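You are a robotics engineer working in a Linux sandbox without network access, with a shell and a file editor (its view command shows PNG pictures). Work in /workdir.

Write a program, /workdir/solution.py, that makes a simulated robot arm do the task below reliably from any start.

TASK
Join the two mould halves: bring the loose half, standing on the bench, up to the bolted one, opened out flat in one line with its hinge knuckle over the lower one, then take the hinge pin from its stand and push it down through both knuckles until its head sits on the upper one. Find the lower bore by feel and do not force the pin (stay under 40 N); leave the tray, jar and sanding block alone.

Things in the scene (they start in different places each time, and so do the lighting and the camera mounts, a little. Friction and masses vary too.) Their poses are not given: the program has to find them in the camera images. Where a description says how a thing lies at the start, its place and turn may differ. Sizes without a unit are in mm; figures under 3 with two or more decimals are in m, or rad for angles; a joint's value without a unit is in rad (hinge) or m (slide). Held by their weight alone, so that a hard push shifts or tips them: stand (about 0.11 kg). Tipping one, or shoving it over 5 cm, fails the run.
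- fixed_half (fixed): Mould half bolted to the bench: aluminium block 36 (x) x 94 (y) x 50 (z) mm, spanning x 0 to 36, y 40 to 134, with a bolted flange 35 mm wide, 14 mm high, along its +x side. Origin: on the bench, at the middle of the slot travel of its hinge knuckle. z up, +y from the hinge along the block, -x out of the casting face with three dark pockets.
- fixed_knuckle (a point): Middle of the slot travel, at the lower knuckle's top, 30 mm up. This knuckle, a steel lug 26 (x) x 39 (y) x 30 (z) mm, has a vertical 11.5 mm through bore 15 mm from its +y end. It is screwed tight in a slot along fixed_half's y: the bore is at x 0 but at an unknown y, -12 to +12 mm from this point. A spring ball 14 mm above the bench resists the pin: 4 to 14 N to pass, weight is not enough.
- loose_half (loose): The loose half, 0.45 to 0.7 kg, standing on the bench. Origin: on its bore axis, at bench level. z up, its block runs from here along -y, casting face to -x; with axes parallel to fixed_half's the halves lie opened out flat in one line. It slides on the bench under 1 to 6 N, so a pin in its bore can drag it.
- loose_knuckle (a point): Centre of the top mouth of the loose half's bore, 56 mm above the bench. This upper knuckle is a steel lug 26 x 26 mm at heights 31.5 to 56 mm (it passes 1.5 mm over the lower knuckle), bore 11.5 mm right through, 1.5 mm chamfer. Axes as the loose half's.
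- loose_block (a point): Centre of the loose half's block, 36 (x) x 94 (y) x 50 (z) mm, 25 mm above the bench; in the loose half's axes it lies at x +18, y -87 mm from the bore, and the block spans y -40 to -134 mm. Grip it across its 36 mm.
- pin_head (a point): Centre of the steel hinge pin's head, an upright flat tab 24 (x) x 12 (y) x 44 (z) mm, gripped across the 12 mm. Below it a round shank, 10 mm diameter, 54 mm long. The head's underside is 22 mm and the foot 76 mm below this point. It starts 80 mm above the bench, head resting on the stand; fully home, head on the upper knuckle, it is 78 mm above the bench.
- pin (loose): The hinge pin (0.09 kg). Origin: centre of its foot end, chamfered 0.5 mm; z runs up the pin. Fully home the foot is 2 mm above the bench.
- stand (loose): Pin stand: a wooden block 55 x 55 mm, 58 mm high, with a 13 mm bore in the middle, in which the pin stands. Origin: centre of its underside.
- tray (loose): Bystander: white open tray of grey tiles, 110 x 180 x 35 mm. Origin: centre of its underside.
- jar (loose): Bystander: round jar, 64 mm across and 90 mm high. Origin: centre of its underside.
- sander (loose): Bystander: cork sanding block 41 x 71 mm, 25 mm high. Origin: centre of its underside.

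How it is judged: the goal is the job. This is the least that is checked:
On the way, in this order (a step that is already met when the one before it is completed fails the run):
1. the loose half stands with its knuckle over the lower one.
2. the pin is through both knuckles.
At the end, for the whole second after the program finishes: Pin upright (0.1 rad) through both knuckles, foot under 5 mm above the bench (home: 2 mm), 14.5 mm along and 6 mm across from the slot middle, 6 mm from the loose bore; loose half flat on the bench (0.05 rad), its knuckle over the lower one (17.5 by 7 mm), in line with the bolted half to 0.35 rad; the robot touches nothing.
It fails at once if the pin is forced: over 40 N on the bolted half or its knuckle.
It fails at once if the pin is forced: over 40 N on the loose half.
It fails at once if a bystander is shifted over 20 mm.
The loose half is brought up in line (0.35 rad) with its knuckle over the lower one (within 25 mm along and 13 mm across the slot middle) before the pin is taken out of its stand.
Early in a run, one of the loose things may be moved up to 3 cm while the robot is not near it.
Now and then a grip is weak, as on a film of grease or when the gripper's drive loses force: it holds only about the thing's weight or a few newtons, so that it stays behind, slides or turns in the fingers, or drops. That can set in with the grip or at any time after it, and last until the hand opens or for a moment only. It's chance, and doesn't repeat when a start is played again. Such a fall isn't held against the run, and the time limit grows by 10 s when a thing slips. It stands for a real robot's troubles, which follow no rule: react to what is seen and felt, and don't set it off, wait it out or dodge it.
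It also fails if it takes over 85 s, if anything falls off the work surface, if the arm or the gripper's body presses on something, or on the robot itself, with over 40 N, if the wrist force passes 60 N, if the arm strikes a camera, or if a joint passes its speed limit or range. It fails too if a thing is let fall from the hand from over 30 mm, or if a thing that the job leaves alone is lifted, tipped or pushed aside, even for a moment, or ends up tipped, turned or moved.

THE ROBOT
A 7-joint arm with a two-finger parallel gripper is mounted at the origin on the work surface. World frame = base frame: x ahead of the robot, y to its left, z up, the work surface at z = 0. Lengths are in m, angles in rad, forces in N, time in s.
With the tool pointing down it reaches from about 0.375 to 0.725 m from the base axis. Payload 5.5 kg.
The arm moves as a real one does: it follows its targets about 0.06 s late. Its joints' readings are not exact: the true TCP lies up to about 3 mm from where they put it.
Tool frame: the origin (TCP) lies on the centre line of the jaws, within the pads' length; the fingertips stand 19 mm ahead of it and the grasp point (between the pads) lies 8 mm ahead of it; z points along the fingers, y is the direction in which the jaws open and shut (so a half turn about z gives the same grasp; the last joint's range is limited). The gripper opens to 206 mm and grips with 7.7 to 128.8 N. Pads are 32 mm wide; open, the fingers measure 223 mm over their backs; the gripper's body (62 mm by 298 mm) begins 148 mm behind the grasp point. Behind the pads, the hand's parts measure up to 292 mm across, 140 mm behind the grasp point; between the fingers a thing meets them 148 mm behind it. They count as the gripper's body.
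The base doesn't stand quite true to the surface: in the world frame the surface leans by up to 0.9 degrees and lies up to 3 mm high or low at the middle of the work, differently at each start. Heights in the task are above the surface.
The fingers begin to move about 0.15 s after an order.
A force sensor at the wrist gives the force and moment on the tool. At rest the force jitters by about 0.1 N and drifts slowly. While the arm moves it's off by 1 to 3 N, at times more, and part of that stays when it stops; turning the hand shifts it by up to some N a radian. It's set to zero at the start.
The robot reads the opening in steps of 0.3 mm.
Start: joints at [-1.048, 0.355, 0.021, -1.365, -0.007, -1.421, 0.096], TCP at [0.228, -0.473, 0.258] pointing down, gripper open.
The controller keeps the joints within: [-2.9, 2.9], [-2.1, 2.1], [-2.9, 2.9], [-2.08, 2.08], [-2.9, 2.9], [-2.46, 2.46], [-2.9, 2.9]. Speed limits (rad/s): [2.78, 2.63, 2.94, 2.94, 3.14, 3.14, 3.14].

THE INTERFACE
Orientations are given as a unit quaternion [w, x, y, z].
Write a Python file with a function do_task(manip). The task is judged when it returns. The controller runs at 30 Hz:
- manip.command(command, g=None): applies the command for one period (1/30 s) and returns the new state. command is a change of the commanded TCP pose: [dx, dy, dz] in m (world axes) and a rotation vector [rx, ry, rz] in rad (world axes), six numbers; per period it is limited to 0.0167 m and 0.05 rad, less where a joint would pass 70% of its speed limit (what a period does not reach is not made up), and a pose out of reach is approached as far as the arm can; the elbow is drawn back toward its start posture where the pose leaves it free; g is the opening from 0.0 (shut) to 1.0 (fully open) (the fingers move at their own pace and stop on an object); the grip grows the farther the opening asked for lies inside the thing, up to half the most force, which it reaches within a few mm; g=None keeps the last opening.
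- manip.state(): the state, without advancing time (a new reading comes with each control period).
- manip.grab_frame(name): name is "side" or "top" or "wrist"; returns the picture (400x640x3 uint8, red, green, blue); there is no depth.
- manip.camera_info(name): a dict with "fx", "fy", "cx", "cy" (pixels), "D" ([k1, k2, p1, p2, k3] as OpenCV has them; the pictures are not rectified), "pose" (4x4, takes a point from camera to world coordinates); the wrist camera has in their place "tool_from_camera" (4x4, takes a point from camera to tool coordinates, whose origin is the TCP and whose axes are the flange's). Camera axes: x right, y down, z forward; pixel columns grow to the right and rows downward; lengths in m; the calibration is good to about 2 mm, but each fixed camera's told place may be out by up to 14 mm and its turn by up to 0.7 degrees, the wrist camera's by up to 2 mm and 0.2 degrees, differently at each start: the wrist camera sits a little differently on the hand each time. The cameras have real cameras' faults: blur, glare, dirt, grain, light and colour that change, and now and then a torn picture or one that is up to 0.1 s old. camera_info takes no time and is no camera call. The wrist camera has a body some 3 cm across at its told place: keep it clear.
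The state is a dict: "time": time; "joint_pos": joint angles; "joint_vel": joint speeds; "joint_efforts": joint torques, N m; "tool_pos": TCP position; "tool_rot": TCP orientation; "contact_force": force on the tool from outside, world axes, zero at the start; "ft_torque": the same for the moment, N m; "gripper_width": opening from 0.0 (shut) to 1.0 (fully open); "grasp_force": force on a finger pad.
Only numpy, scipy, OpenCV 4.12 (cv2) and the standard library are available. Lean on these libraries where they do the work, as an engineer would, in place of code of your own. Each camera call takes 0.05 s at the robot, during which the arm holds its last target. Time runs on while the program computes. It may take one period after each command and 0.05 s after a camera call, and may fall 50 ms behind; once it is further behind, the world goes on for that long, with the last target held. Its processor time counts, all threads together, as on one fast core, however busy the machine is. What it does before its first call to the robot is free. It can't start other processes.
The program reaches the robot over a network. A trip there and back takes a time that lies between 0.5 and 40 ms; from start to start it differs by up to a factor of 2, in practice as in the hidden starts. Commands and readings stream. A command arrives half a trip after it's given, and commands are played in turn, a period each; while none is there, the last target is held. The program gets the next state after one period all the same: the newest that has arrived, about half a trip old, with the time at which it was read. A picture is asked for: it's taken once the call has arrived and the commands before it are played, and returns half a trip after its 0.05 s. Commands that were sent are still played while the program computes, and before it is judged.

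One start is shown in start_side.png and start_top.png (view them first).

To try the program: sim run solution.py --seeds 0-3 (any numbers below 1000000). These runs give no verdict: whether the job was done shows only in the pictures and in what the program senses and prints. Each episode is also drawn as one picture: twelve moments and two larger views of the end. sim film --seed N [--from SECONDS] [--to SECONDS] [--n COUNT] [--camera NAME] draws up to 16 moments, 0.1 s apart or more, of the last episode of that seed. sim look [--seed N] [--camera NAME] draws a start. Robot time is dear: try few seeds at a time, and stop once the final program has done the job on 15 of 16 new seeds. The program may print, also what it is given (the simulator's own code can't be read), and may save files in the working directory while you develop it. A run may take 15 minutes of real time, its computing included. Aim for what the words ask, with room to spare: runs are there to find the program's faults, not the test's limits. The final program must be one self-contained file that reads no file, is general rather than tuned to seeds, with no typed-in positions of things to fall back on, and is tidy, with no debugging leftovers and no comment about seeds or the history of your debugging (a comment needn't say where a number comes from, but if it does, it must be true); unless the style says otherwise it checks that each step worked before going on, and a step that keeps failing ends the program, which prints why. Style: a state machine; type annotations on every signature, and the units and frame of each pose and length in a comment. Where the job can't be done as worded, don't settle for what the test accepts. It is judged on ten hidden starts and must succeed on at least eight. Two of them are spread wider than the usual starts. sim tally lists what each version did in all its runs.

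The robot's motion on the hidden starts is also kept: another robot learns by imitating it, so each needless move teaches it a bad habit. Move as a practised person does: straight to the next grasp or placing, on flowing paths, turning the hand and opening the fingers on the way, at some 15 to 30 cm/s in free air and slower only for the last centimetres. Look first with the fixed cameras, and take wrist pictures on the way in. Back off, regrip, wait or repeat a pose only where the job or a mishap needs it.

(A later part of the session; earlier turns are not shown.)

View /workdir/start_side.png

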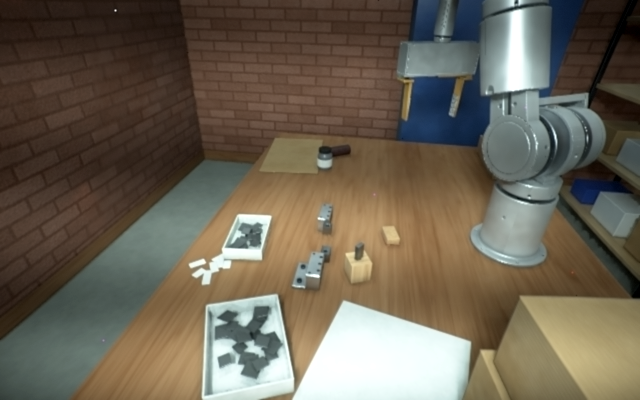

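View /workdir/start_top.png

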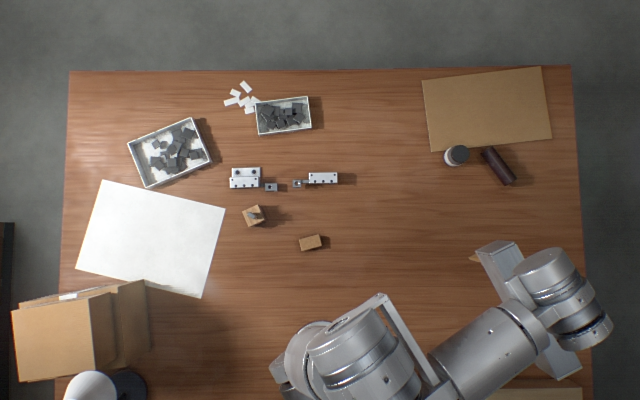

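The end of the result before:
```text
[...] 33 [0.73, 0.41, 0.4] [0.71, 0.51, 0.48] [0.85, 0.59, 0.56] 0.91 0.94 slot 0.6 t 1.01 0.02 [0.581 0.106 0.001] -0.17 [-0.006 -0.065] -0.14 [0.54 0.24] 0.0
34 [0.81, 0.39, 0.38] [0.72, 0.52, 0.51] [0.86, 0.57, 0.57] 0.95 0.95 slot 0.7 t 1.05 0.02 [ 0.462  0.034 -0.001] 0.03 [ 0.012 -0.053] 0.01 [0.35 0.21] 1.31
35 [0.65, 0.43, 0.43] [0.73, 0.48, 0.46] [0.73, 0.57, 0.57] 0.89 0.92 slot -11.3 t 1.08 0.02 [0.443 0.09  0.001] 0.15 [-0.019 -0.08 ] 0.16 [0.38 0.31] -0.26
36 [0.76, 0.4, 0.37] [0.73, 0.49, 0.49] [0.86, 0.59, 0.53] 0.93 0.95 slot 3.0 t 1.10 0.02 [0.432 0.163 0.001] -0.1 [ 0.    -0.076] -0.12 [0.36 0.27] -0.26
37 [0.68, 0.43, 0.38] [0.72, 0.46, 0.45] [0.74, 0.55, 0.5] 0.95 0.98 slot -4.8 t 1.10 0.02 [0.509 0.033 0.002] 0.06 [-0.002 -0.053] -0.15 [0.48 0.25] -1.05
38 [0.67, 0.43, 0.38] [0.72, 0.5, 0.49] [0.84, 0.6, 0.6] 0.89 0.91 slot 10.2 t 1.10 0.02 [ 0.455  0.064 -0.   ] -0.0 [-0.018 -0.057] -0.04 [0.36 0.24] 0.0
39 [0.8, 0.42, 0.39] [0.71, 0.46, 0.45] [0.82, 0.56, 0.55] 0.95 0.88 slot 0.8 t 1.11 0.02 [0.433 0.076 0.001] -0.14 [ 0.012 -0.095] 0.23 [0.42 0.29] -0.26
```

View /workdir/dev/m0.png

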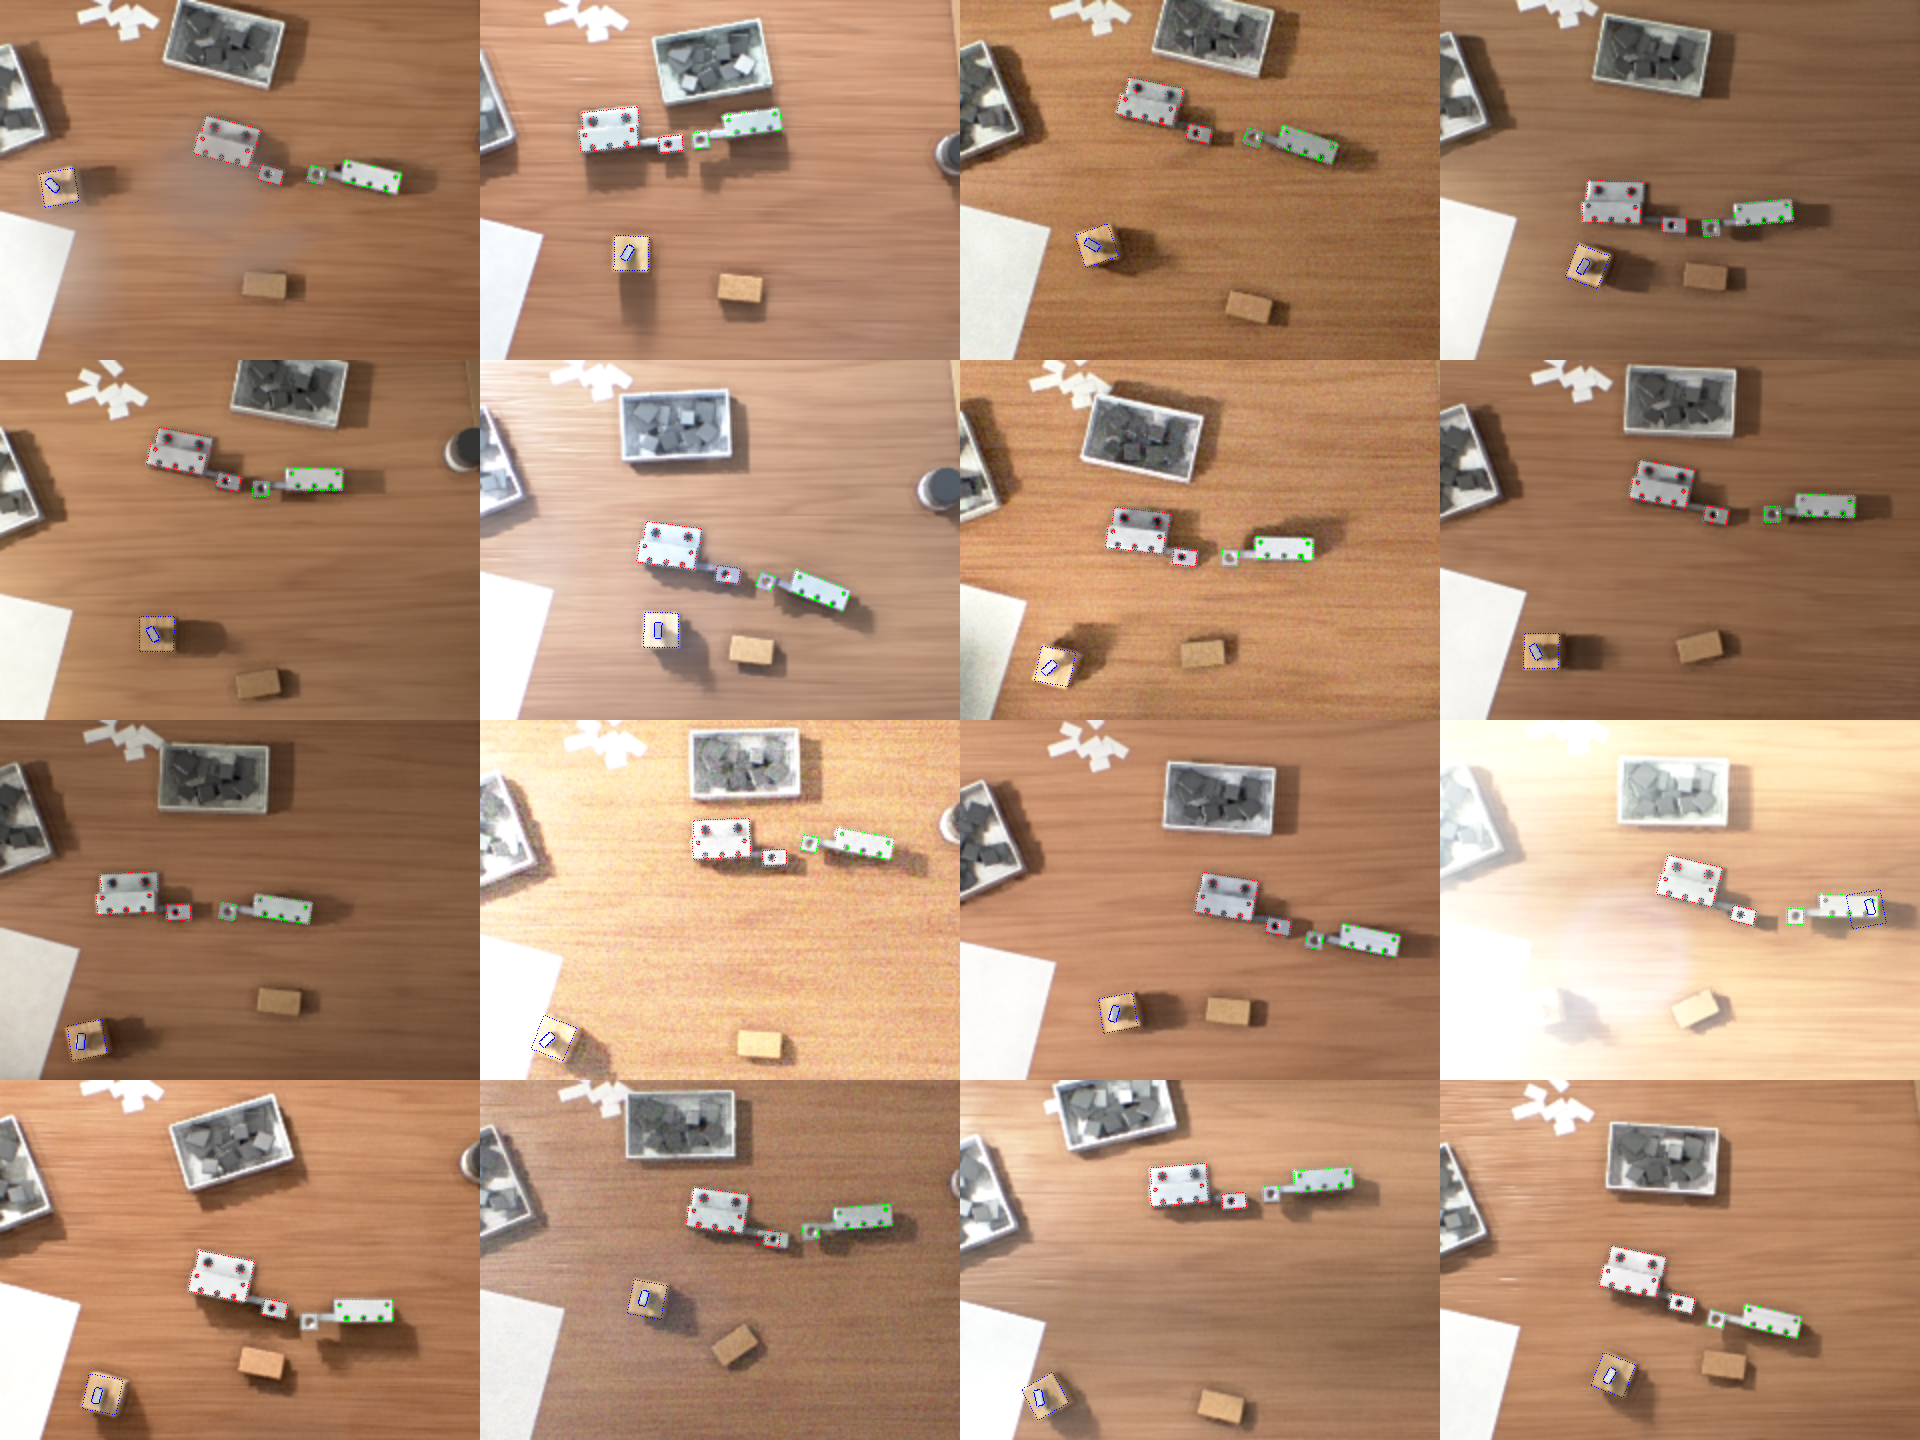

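```bash
cd /workdir/dev; cat > head.txt <<'E'
"""Join two mould halves and push the hinge pin home.

Lengths are in m, angles in rad, forces in N and times in s, unless marked otherwise (MM).
"""
from __future__ import annotations

from dataclasses import dataclass, replace
from enum import Enum, IntEnum, auto
from typing import Any, Callable, Optional, Sequence

import cv2
import numpy as np
from scipy.optimize import least_squares
from scipy.spatial.transform import Rotation

cv2.setNumThreads(1)

Array = np.ndarray
MM = 1e-3
PERIOD = 1 / 30
FULL_OPENING = 206 * MM
FINGERTIP = 19 * MM

E
cat > ctl0.txt <<'E'

@dataclass
class Stroke:
    start: float
    duration: float
    change: Array

    def share(self, time: float) -> float:
        ramp = min(self.duration / 2, 0.6)
        def climbed(t: float) -> float:
            u = min(max(t, 0.0), ramp)
            return (u - ramp / np.pi * np.sin(np.pi * u / ramp)) / 2 + max(t - ramp, 0.0)
        t = min(time - self.start, self.duration)
        return (climbed(t) - climbed(t - self.duration + ramp)) / (self.duration - ramp)

def tool_rotation(state):
    return Rotation.from_quat(state["tool_rot"], scalar_first=True)

class Arm:
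    def __init__(self, manip):
        self.manip = manip
        self.state = manip.state()
        self.sent = self.pose
        self.origin = self.sent.copy()
        self.strokes = []
        self.clock = 0.0
        self.opening = FULL_OPENING
        self.wrist = manip.camera_info("wrist")
        self.mount = np.array(self.wrist["tool_from_camera"])
    @property
    def pose(self):
        x = tool_rotation(self.state).apply([1, 0, 0])
        return np.r_[self.state["tool_pos"], np.arctan2(x[1], x[0])]
    @property
    def width(self): return self.state["gripper_width"] * FULL_OPENING
    @property
    def force(self): return np.array(self.state["contact_force"])
    @property
    def goal(self): return self.origin + sum(s.change for s in self.strokes)
    def move_by(self, change, duration, delay=0.0):
        self.strokes.append(Stroke(self.clock + delay, duration, np.array(change, float)))
    def halt(self):
        self.origin, self.strokes = self.sent.copy(), []
    def tick(self, lead=0.0):
        self.clock += PERIOD
        wanted = self.origin + sum(s.change * s.share(self.clock + lead) for s in self.strokes)
        step = wanted - self.sent
        step[:3] /= max(1.0, np.linalg.norm(step[:3]) / 0.014)
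        step[3] = np.clip(step[3], -0.0495, 0.0495)
        self.sent = self.sent + step
        self.state = self.manip.command(np.r_[step[:3], 0, 0, step[3]], self.opening / FULL_OPENING)
    def run(self, duration):
        for _ in range(round(duration / PERIOD)): self.tick()
    def finish(self, early=0.0):
        self.run(max([s.start + s.duration for s in self.strokes], default=0) - early - self.clock)
    def look(self):
        self.tick(lead=PERIOD)
        before = self.state
        image = self.manip.grab_frame("wrist")
        self.state = after = self.manip.state()
        self.clock += 2 * PERIOD
        share = 1 - 0.05 / max(after["time"] - before["time"], 0.05)
        tool = np.eye(4)
        tool[:3, 3] = (1 - share) * np.array(before["tool_pos"]) + share * np.array(after["tool_pos"])
        tool[:3, :3] = Rotation.concatenate([tool_rotation(before), tool_rotation(after)]).mean([1 - share, share]).as_matrix()
        view = View(image, self.wrist, tool @ self.mount)
        view.tool = tool
        for side in (-1, 1):
            finger = np.array([[x, side * (self.width / 2 + y), z] for x in (-17 * MM, 17 * MM)
                               for y, z in ((0, 20 * MM), (7 * MM, 20 * MM), (0, -0.13), (14 * MM, -0.13))])
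            view.block(finger @ tool[:3, :3].T + tool[:3, 3])
        view.clear[275:] = 0
        return view

def track(view, shape, guess, reach, turn, doubt):
    yaws = guess.yaw + np.arange(-turn, turn + 1e-6, 0.06)
    rough = search(view, shape, guess.to_world(middle(shape)), np.full(2, reach), yaws, 2 * MM)[0]
    return view.fit(shape, rough, doubt)

def track_pin(view, guess, reach):
    tab, stand = search_pin(view, guess.pos, np.full(2, reach), 1.5 * MM)[0]
    s=tab.score
    stand = view.fit(STAND_SHAPE, stand, 3 * MM)
    tab = view.fit(TAB_SHAPE, replace(tab, pos=stand.pos), 0.1 * MM)
    print('pin', s, tab, stand)
    return tab

def do_task(manip):
    np.set_printoptions(precision=4, suppress=True)
    arm = Arm(manip)
    info = manip.camera_info("top")
    top = View(manip.grab_frame("top"), info, np.array(info["pose"]))
    c = np.array([.52, 0.0, 0]); r = np.array([.26, .5]); Y = np.arange(36) * np.pi / 18
    fixed = top.fit(FIXED_SHAPE, search(top, FIXED_SHAPE, c, r, Y, .006)[0], .002, (2.5, 1.5))
    loose = top.fit(LOOSE_SHAPE, search(top, LOOSE_SHAPE, fixed.to_world([0, -.15, 0]), np.full(2, .2), Y, .005)[0], .002, (2.5, 1.5))
    pin = search_pin(top, c, r, .004)[0][0]
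    print(fixed, loose, pin, manip.state()['time'])
    GRIP = np.array([18, -78, 50]) * MM
    def over(p, z): return np.r_[p.to_world(GRIP + [0, 0, z]), wrapped(p.yaw + np.pi / 2)]
    d = over(loose, 0.075) - arm.goal
    T = max(np.linalg.norm(d[:2]) / .27, abs(d[3]) / 1.4) + .6
    arm.move_by(d * [1, 1, 0, 1], T); arm.move_by(d * [0, 0, 1, 0], T, .4)
    arm.opening = 56 * MM
    arm.run(T - .35)
    v = arm.look(); l = track(v, LOOSE_SHAPE, loose, .06, .18, .004); print(l)
    arm.move_by((over(l, 0) - arm.goal) * [1, 1, 0, 1], .6); arm.move_by([0, 0, -.03, 0], .8)
    arm.run(.55)
    v = arm.look(); loose2 = track(v, LOOSE_SHAPE, l, .015, .06, .004); print(loose2)
    lower = Pose(fixed.to_world([0, fixed.slot, 0]) + loose2.pos - loose.pos, fixed.yaw)
    lower = track(v, LOWER_LUG_SHAPE, lower, .04, .06, .001); lower.pos = lower.to_world([0, lower.slot, 0]); print('lower', lower)
    d = over(loose2, 0.003) - arm.goal
    arm.move_by(d * [1, 1, 0, 1], .4); arm.move_by(d * [0, 0, 1, 0], .8)
    arm.finish()
    arm.opening = 34.5 * MM
    arm.run(.7); print('grip', arm.width, arm.state['grasp_force'])
    v = arm.look(); loose = v.fit(LOOSE_SHAPE, loose2, .004); lower = v.fit(LOWER_LUG_SHAPE, replace(lower, slot=0.), .001); print(loose, lower)
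    print('in hand', (loose.to_world(GRIP) - v.tool[:3, 3]) @ v.tool[:3, :3], loose.yaw + np.pi / 2 - arm.pose[3])
    bore = lower.to_world([0, lower.slot, 0]); turn = wrapped(fixed.yaw - loose.yaw)
    here = arm.pose
    d = np.r_[bore + turned(here[:3] - loose.pos, turn) - here[:3], turn] * [1, 1, 0, 1]
    f0 = arm.force
    arm.move_by([0, 0, .007, 0], .45); arm.move_by(d, 1.2, .25); arm.move_by([0, 0, -.004, 0], .5, .95)
    arm.finish()
    f1 = arm.force
    for i in range(40):
        arm.origin[2] -= .01 * PERIOD; arm.tick()
        if arm.force[2] > f1[2] + 4: break
    arm.run(.2)
    v = arm.look(); loose = v.fit(LOOSE_SHAPE, Pose(bore, fixed.yaw), .004); print('placed', loose, loose.pos - bore)
    arm.opening = 56 * MM; arm.run(.3)
    pin = replace(pin, pos=pin.pos + bore - fixed.to_world([0, fixed.slot, 0]))
    def overpin(p, z): return np.r_[p.pos + [0, 0, .102 + z], wrapped(p.yaw, np.pi)]
    d = overpin(pin, .06) - arm.goal
    T = max(np.linalg.norm(d[:2]) / .27, abs(d[3]) / 1.4) + .6
    arm.move_by(d * [0, 0, 1, 0], 1.1); arm.move_by(d * [1, 1, 0, 1], T, .3)
    arm.run(.3); v = arm.look(); arm.run(.4); arm.opening = 36 * MM; v = arm.look()
    arm.finish(.4)
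    v = arm.look(); pin = track_pin(v, pin, .05)
    arm.move_by((overpin(pin, 0) - arm.goal) * [1, 1, 0, 1], .7); arm.move_by([0, 0, -.025, 0], .8)
    arm.run(.7)
    v = arm.look(); pin = track_pin(v, pin, .01)
    d = overpin(pin, -.012) - arm.goal
    arm.move_by(d * [1, 1, 0, 1], .4); arm.move_by(d * [0, 0, 1, 0], .8)
    arm.finish(); arm.run(.1)
    v = arm.look(); pin = track_pin(v, pin, .005)
    foot = (pin.pos + [0, 0, .004] - v.tool[:3, 3]) @ v.tool[:3, :3]; print('foot', foot)
    arm.opening = 8 * MM; arm.run(.7); print('grip', arm.width, arm.state['grasp_force'])
    v = arm.look(); p2 = v.fit(TAB_SHAPE, pin, .0001); foot = (p2.pos + [0, 0, .004] - v.tool[:3, 3]) @ v.tool[:3, :3]; print('foot', foot, p2)
    def overbore(b, z):
        yaw = arm.goal[3]
        return np.r_[b + [0, 0, z] - turned(foot * [1, -1, -1], yaw), yaw]
    arm.move_by([0, 0, .07, 0], .9)
    d = (overbore(bore, 0) - arm.goal) * [1, 1, 0, 0]
    T = np.linalg.norm(d[:2]) / .25 + .6
    arm.move_by(d, T, .65); arm.finish(.3)
    v = arm.look(); l = track(v, LOOSE_SHAPE, loose, .015, .06, .003); print(l, v.fit(FIXED_BODY_SHAPE, Pose(l.pos - turned([0, fixed.slot, 0], fixed.yaw), fixed.yaw), .003))
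    arm.move_by(overbore(l.pos, .064) - arm.goal, .6); arm.finish(); arm.run(.15)
    v = arm.look(); l = v.fit(LOOSE_SHAPE, l, .003); print(l, v.fit(FIXED_BODY_SHAPE, Pose(l.pos - turned([0, fixed.slot, 0], fixed.yaw), fixed.yaw), .003))
    arm.move_by((overbore(l.pos, 0) - arm.pose) * [1, 1, 0, 0], .3)
    f0 = arm.force
    for i in range(300):
        f = arm.force - f0
        arm.origin[2] -= min(.012, .0006 * (20 - f[2])) * PERIOD; arm.tick()
        if i % 3 == 0 or f[2] > 2: print('%.1f %.1f' % ((arm.pose[2] - foot[2] - l.pos[2]) * 1e3, (arm.sent[2] - foot[2] - l.pos[2]) * 1e3), f.round(1))
        if f[2] > 18: break
    arm.run(.2); v = arm.look(); print(v.fit(LOOSE_SHAPE, l, .003))
    arm.opening = 36 * MM; arm.run(.3); arm.move_by([0, 0, .06, 0], .8); arm.finish(); arm.look()
E
cat > rec.txt <<'E'

_task = do_task
class _Rec:
    def __init__(s, m): s.m=m; s.log=[]; s.frames=[]; s.infos={n:m.camera_info(n) for n in ('top','side','wrist')}
    def state(s): return s.m.state()
    def camera_info(s,n): return s.m.camera_info(n)
    def command(s,c,g=None):
        st=s.m.command(c,g); s.log.append((np.array(c),g,st)); return st
    def grab_frame(s,n):
        b=s.m.state(); im=s.m.grab_frame(n); s.frames.append((n,im,b,s.m.state())); return im
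def do_task(manip):
    import pickle, zlib
    r=_Rec(manip)
    try: _task(r)
    finally:
        key='%08x'%zlib.crc32(np.array(r.infos['top']['pose']).tobytes()); print('KEY',key)
        pickle.dump((r.infos,r.frames,r.log),open('/workdir/dev/data/run_%s.pkl'%key,'wb'))
E
(cat head.txt; sed -n '/#<<VISION/,/#VISION>>/p' vision.py | grep -v 'VISION'; cat ctl0.txt rec.txt) > try0.py; cd ..; sim run dev/try0.py --seeds 1
```

```text
seed 1: ran (20.87 s, 0.46 s of it while the program computed)
  peaks (forces smoothed over 0.04 s; joint_speed as a share of its limit): {'wrist_N': 59.19, 'joint_speed': 0.51}
  printed:
    Pose(pos=array([ 0.6123,  0.1409, -0.0003]), yaw=np.float64(0.13227401678332962), slot=np.float64(-0.003876612007151774), score=0.8829787234042553) Pose(pos=array([ 0.6173,  0.0839, -0.0007]), yaw=np.float64(0.15031482501015228), slot=np.float64(0.0), score=0.9496402877697842) Pose(pos=array([0.436, 0.188, 0.   ]), yaw=2.6179938779914944, slot=0.0, score=0.9100540280342102) 0.5333
    Pose(pos=array([ 0.6262,  0.0642, -0.0014]), yaw=np.float64(0.1495548360986939), slot=np.float64(0.0), score=0.7478260869565218)
    Pose(pos=array([ 0.6258,  0.0632, -0.0014]), yaw=np.float64(0.14583806543327985), slot=np.float64(0.0), score=0.7841726618705036)
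    lower Pose(pos=array([ 0.6214,  0.1166, -0.0009]), yaw=np.float64(0.13387186215077967), slot=np.float64(0.0001779723730387999), score=0.5576923076923077)
    grip 0.03584760700389105 56.005019545555115
    Pose(pos=array([ 0.6254,  0.0633, -0.0009]), yaw=np.float64(0.1397315452222857), slot=np.float64(0.0), score=0.6931818181818182) Pose(pos=array([ 0.6209,  0.1166, -0.001 ]), yaw=np.float64(0.13194085151021498), slot=np.float64(-1.1554297954485847e-05), score=0.6730769230769231)
    in hand [ 0.0005 -0.0012  0.0035] -0.005845375818321008
    placed Pose(pos=array([ 0.619 ,  0.1153, -0.002 ]), yaw=np.float64(0.1397798447295193), slot=np.float64(-2.465190328815662e-35), score=0.5) [-0.0019 -0.0012 -0.001 ]
    pin 0.5446659922599792 Pose(pos=array([ 0.4405,  0.1712, -0.0096]), yaw=np.float64(2.7138994221065436), slot=np.float64(0.0), score=0.6666666666666666) Pose(pos=array([ 0.4392,  0.1714, -0.0096]), yaw=np.float64(-0.03769770023248384), slot=np.float64(0.0), score=0.7878787878787878)
    pin 0.6243966817855835 Pose(pos=array([0.4446, 0.1694, 0.0034]), yaw=np.float64(2.715375760196265), slot=np.float64(-3.0814879110195774e-36), score=0.5416666666666666) Pose(pos=array([0.4441, 0.1696, 0.0034]), yaw=np.float64(0.0060016372101113135), slot=np.float64(0.0), score=0.673469387755102)
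    pin 0.4083641767501831 Pose(pos=array([0.4475, 0.1688, 0.0113]), yaw=np.float64(2.6875200536314408), slot=np.float64(0.0), score=0.125) Pose(pos=array([0.4481, 0.1683, 0.0113]), yaw=np.float64(0.11479757815083949), slot=np.float64(0.0), score=0.30952380952380953)
    foot [ 0.0037 -0.0009  0.0767]
    grip 0.011770856031128405 64.31294560432434
    foot [ 0.0009 -0.0007  0.0785] Pose(pos=array([0.4458, 0.1693, 0.0113]), yaw=np.float64(2.858648375394152), slot=np.float64(4.242978580819414e-22), score=0.25)
    Pose(pos=array([ 0.6218,  0.1172, -0.0011]), yaw=np.float64(0.14200026735126722), slot=np.float64(2.6678230315010664e-21), score=0.697841726618705) Pose(pos=array([ 0.6218,  0.1234, -0.0024]), yaw=np.float64(0.1336475542479326), slot=np.float64(1.7839084098640045e-21), score=0.6617647058823529)
    Pose(pos=array([ 0.6201,  0.1189, -0.0021]), yaw=np.float64(0.14101511093165306), slot=np.float64(2.6678230315010664e-21), score=0.7286821705426356) Pose(pos=array([ 0.6208,  0.1241, -0.003 ]), yaw=np.float64(0.1308111665567473), slot=np.float64(0.0), score=0.6544117647058824)
    64.2 64.6 [0. 0. 0.]
    64.2 63.4 [-0.4  0.  -0.5]
    62.9 62.2 [  6.2  -1.5 -26.3]
    60.9 61.0 [  5.4  -3.2 -27.1]
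    59.5 59.8 [  5.1  -2.7 -27.4]
    58.7 58.6 [  4.6  -2.5 -27.6]
    57.7 57.4 [  4.3  -2.  -27.3]
    56.7 56.2 [  4.6  -1.8 -27.4]
    55.6 55.0 [  4.5  -2.1 -27. ]
    54.7 53.8 [  4.3  -2.  -27.6]
    53.7 52.6 [  4.7  -1.9 -27.5]
    52.8 51.4 [  4.3  -2.  -27.4]
    51.8 50.2 [  4.6  -2.1 -27.5]
    50.9 49.0 [  4.3  -1.9 -27.5]
    50.0 47.8 [  4.4  -1.9 -27.4]
    49.1 46.6 [  4.4  -2.  -27.7]
    48.3 45.4 [  4.5  -1.5 -27.6]
    47.4 44.2 [  4.2  -1.7 -27.2]
    46.6 43.0 [  4.3  -1.9 -27.8]
    45.2 41.8 [  4.6  -1.6 -27.3]
    43.2 40.6 [  4.6  -1.4 -27.7]
    41.3 39.4 [  4.5  -1.5 -27.6]
    40.4 38.2 [ 3.5 -0.7 -6.7]
    40.2 37.0 [-0.2 -0.6  1.4]
    40.1 36.8 [-1.  -0.3  6.6]
    40.0 36.6 [-2.1  0.  12.8]
    39.9 36.6 [-3.2  0.1 18.5]
    Pose(pos=array([ 0.6193,  0.1204, -0.0021]), yaw=np.float64(0.14696358721274547), slot=np.float64(2.6678230315010664e-21), score=0.652542372881356)
    KEY 7b5a88e6
seed 1 drawn, picture: /workdir/pics/film_3_1.png
1 run
```

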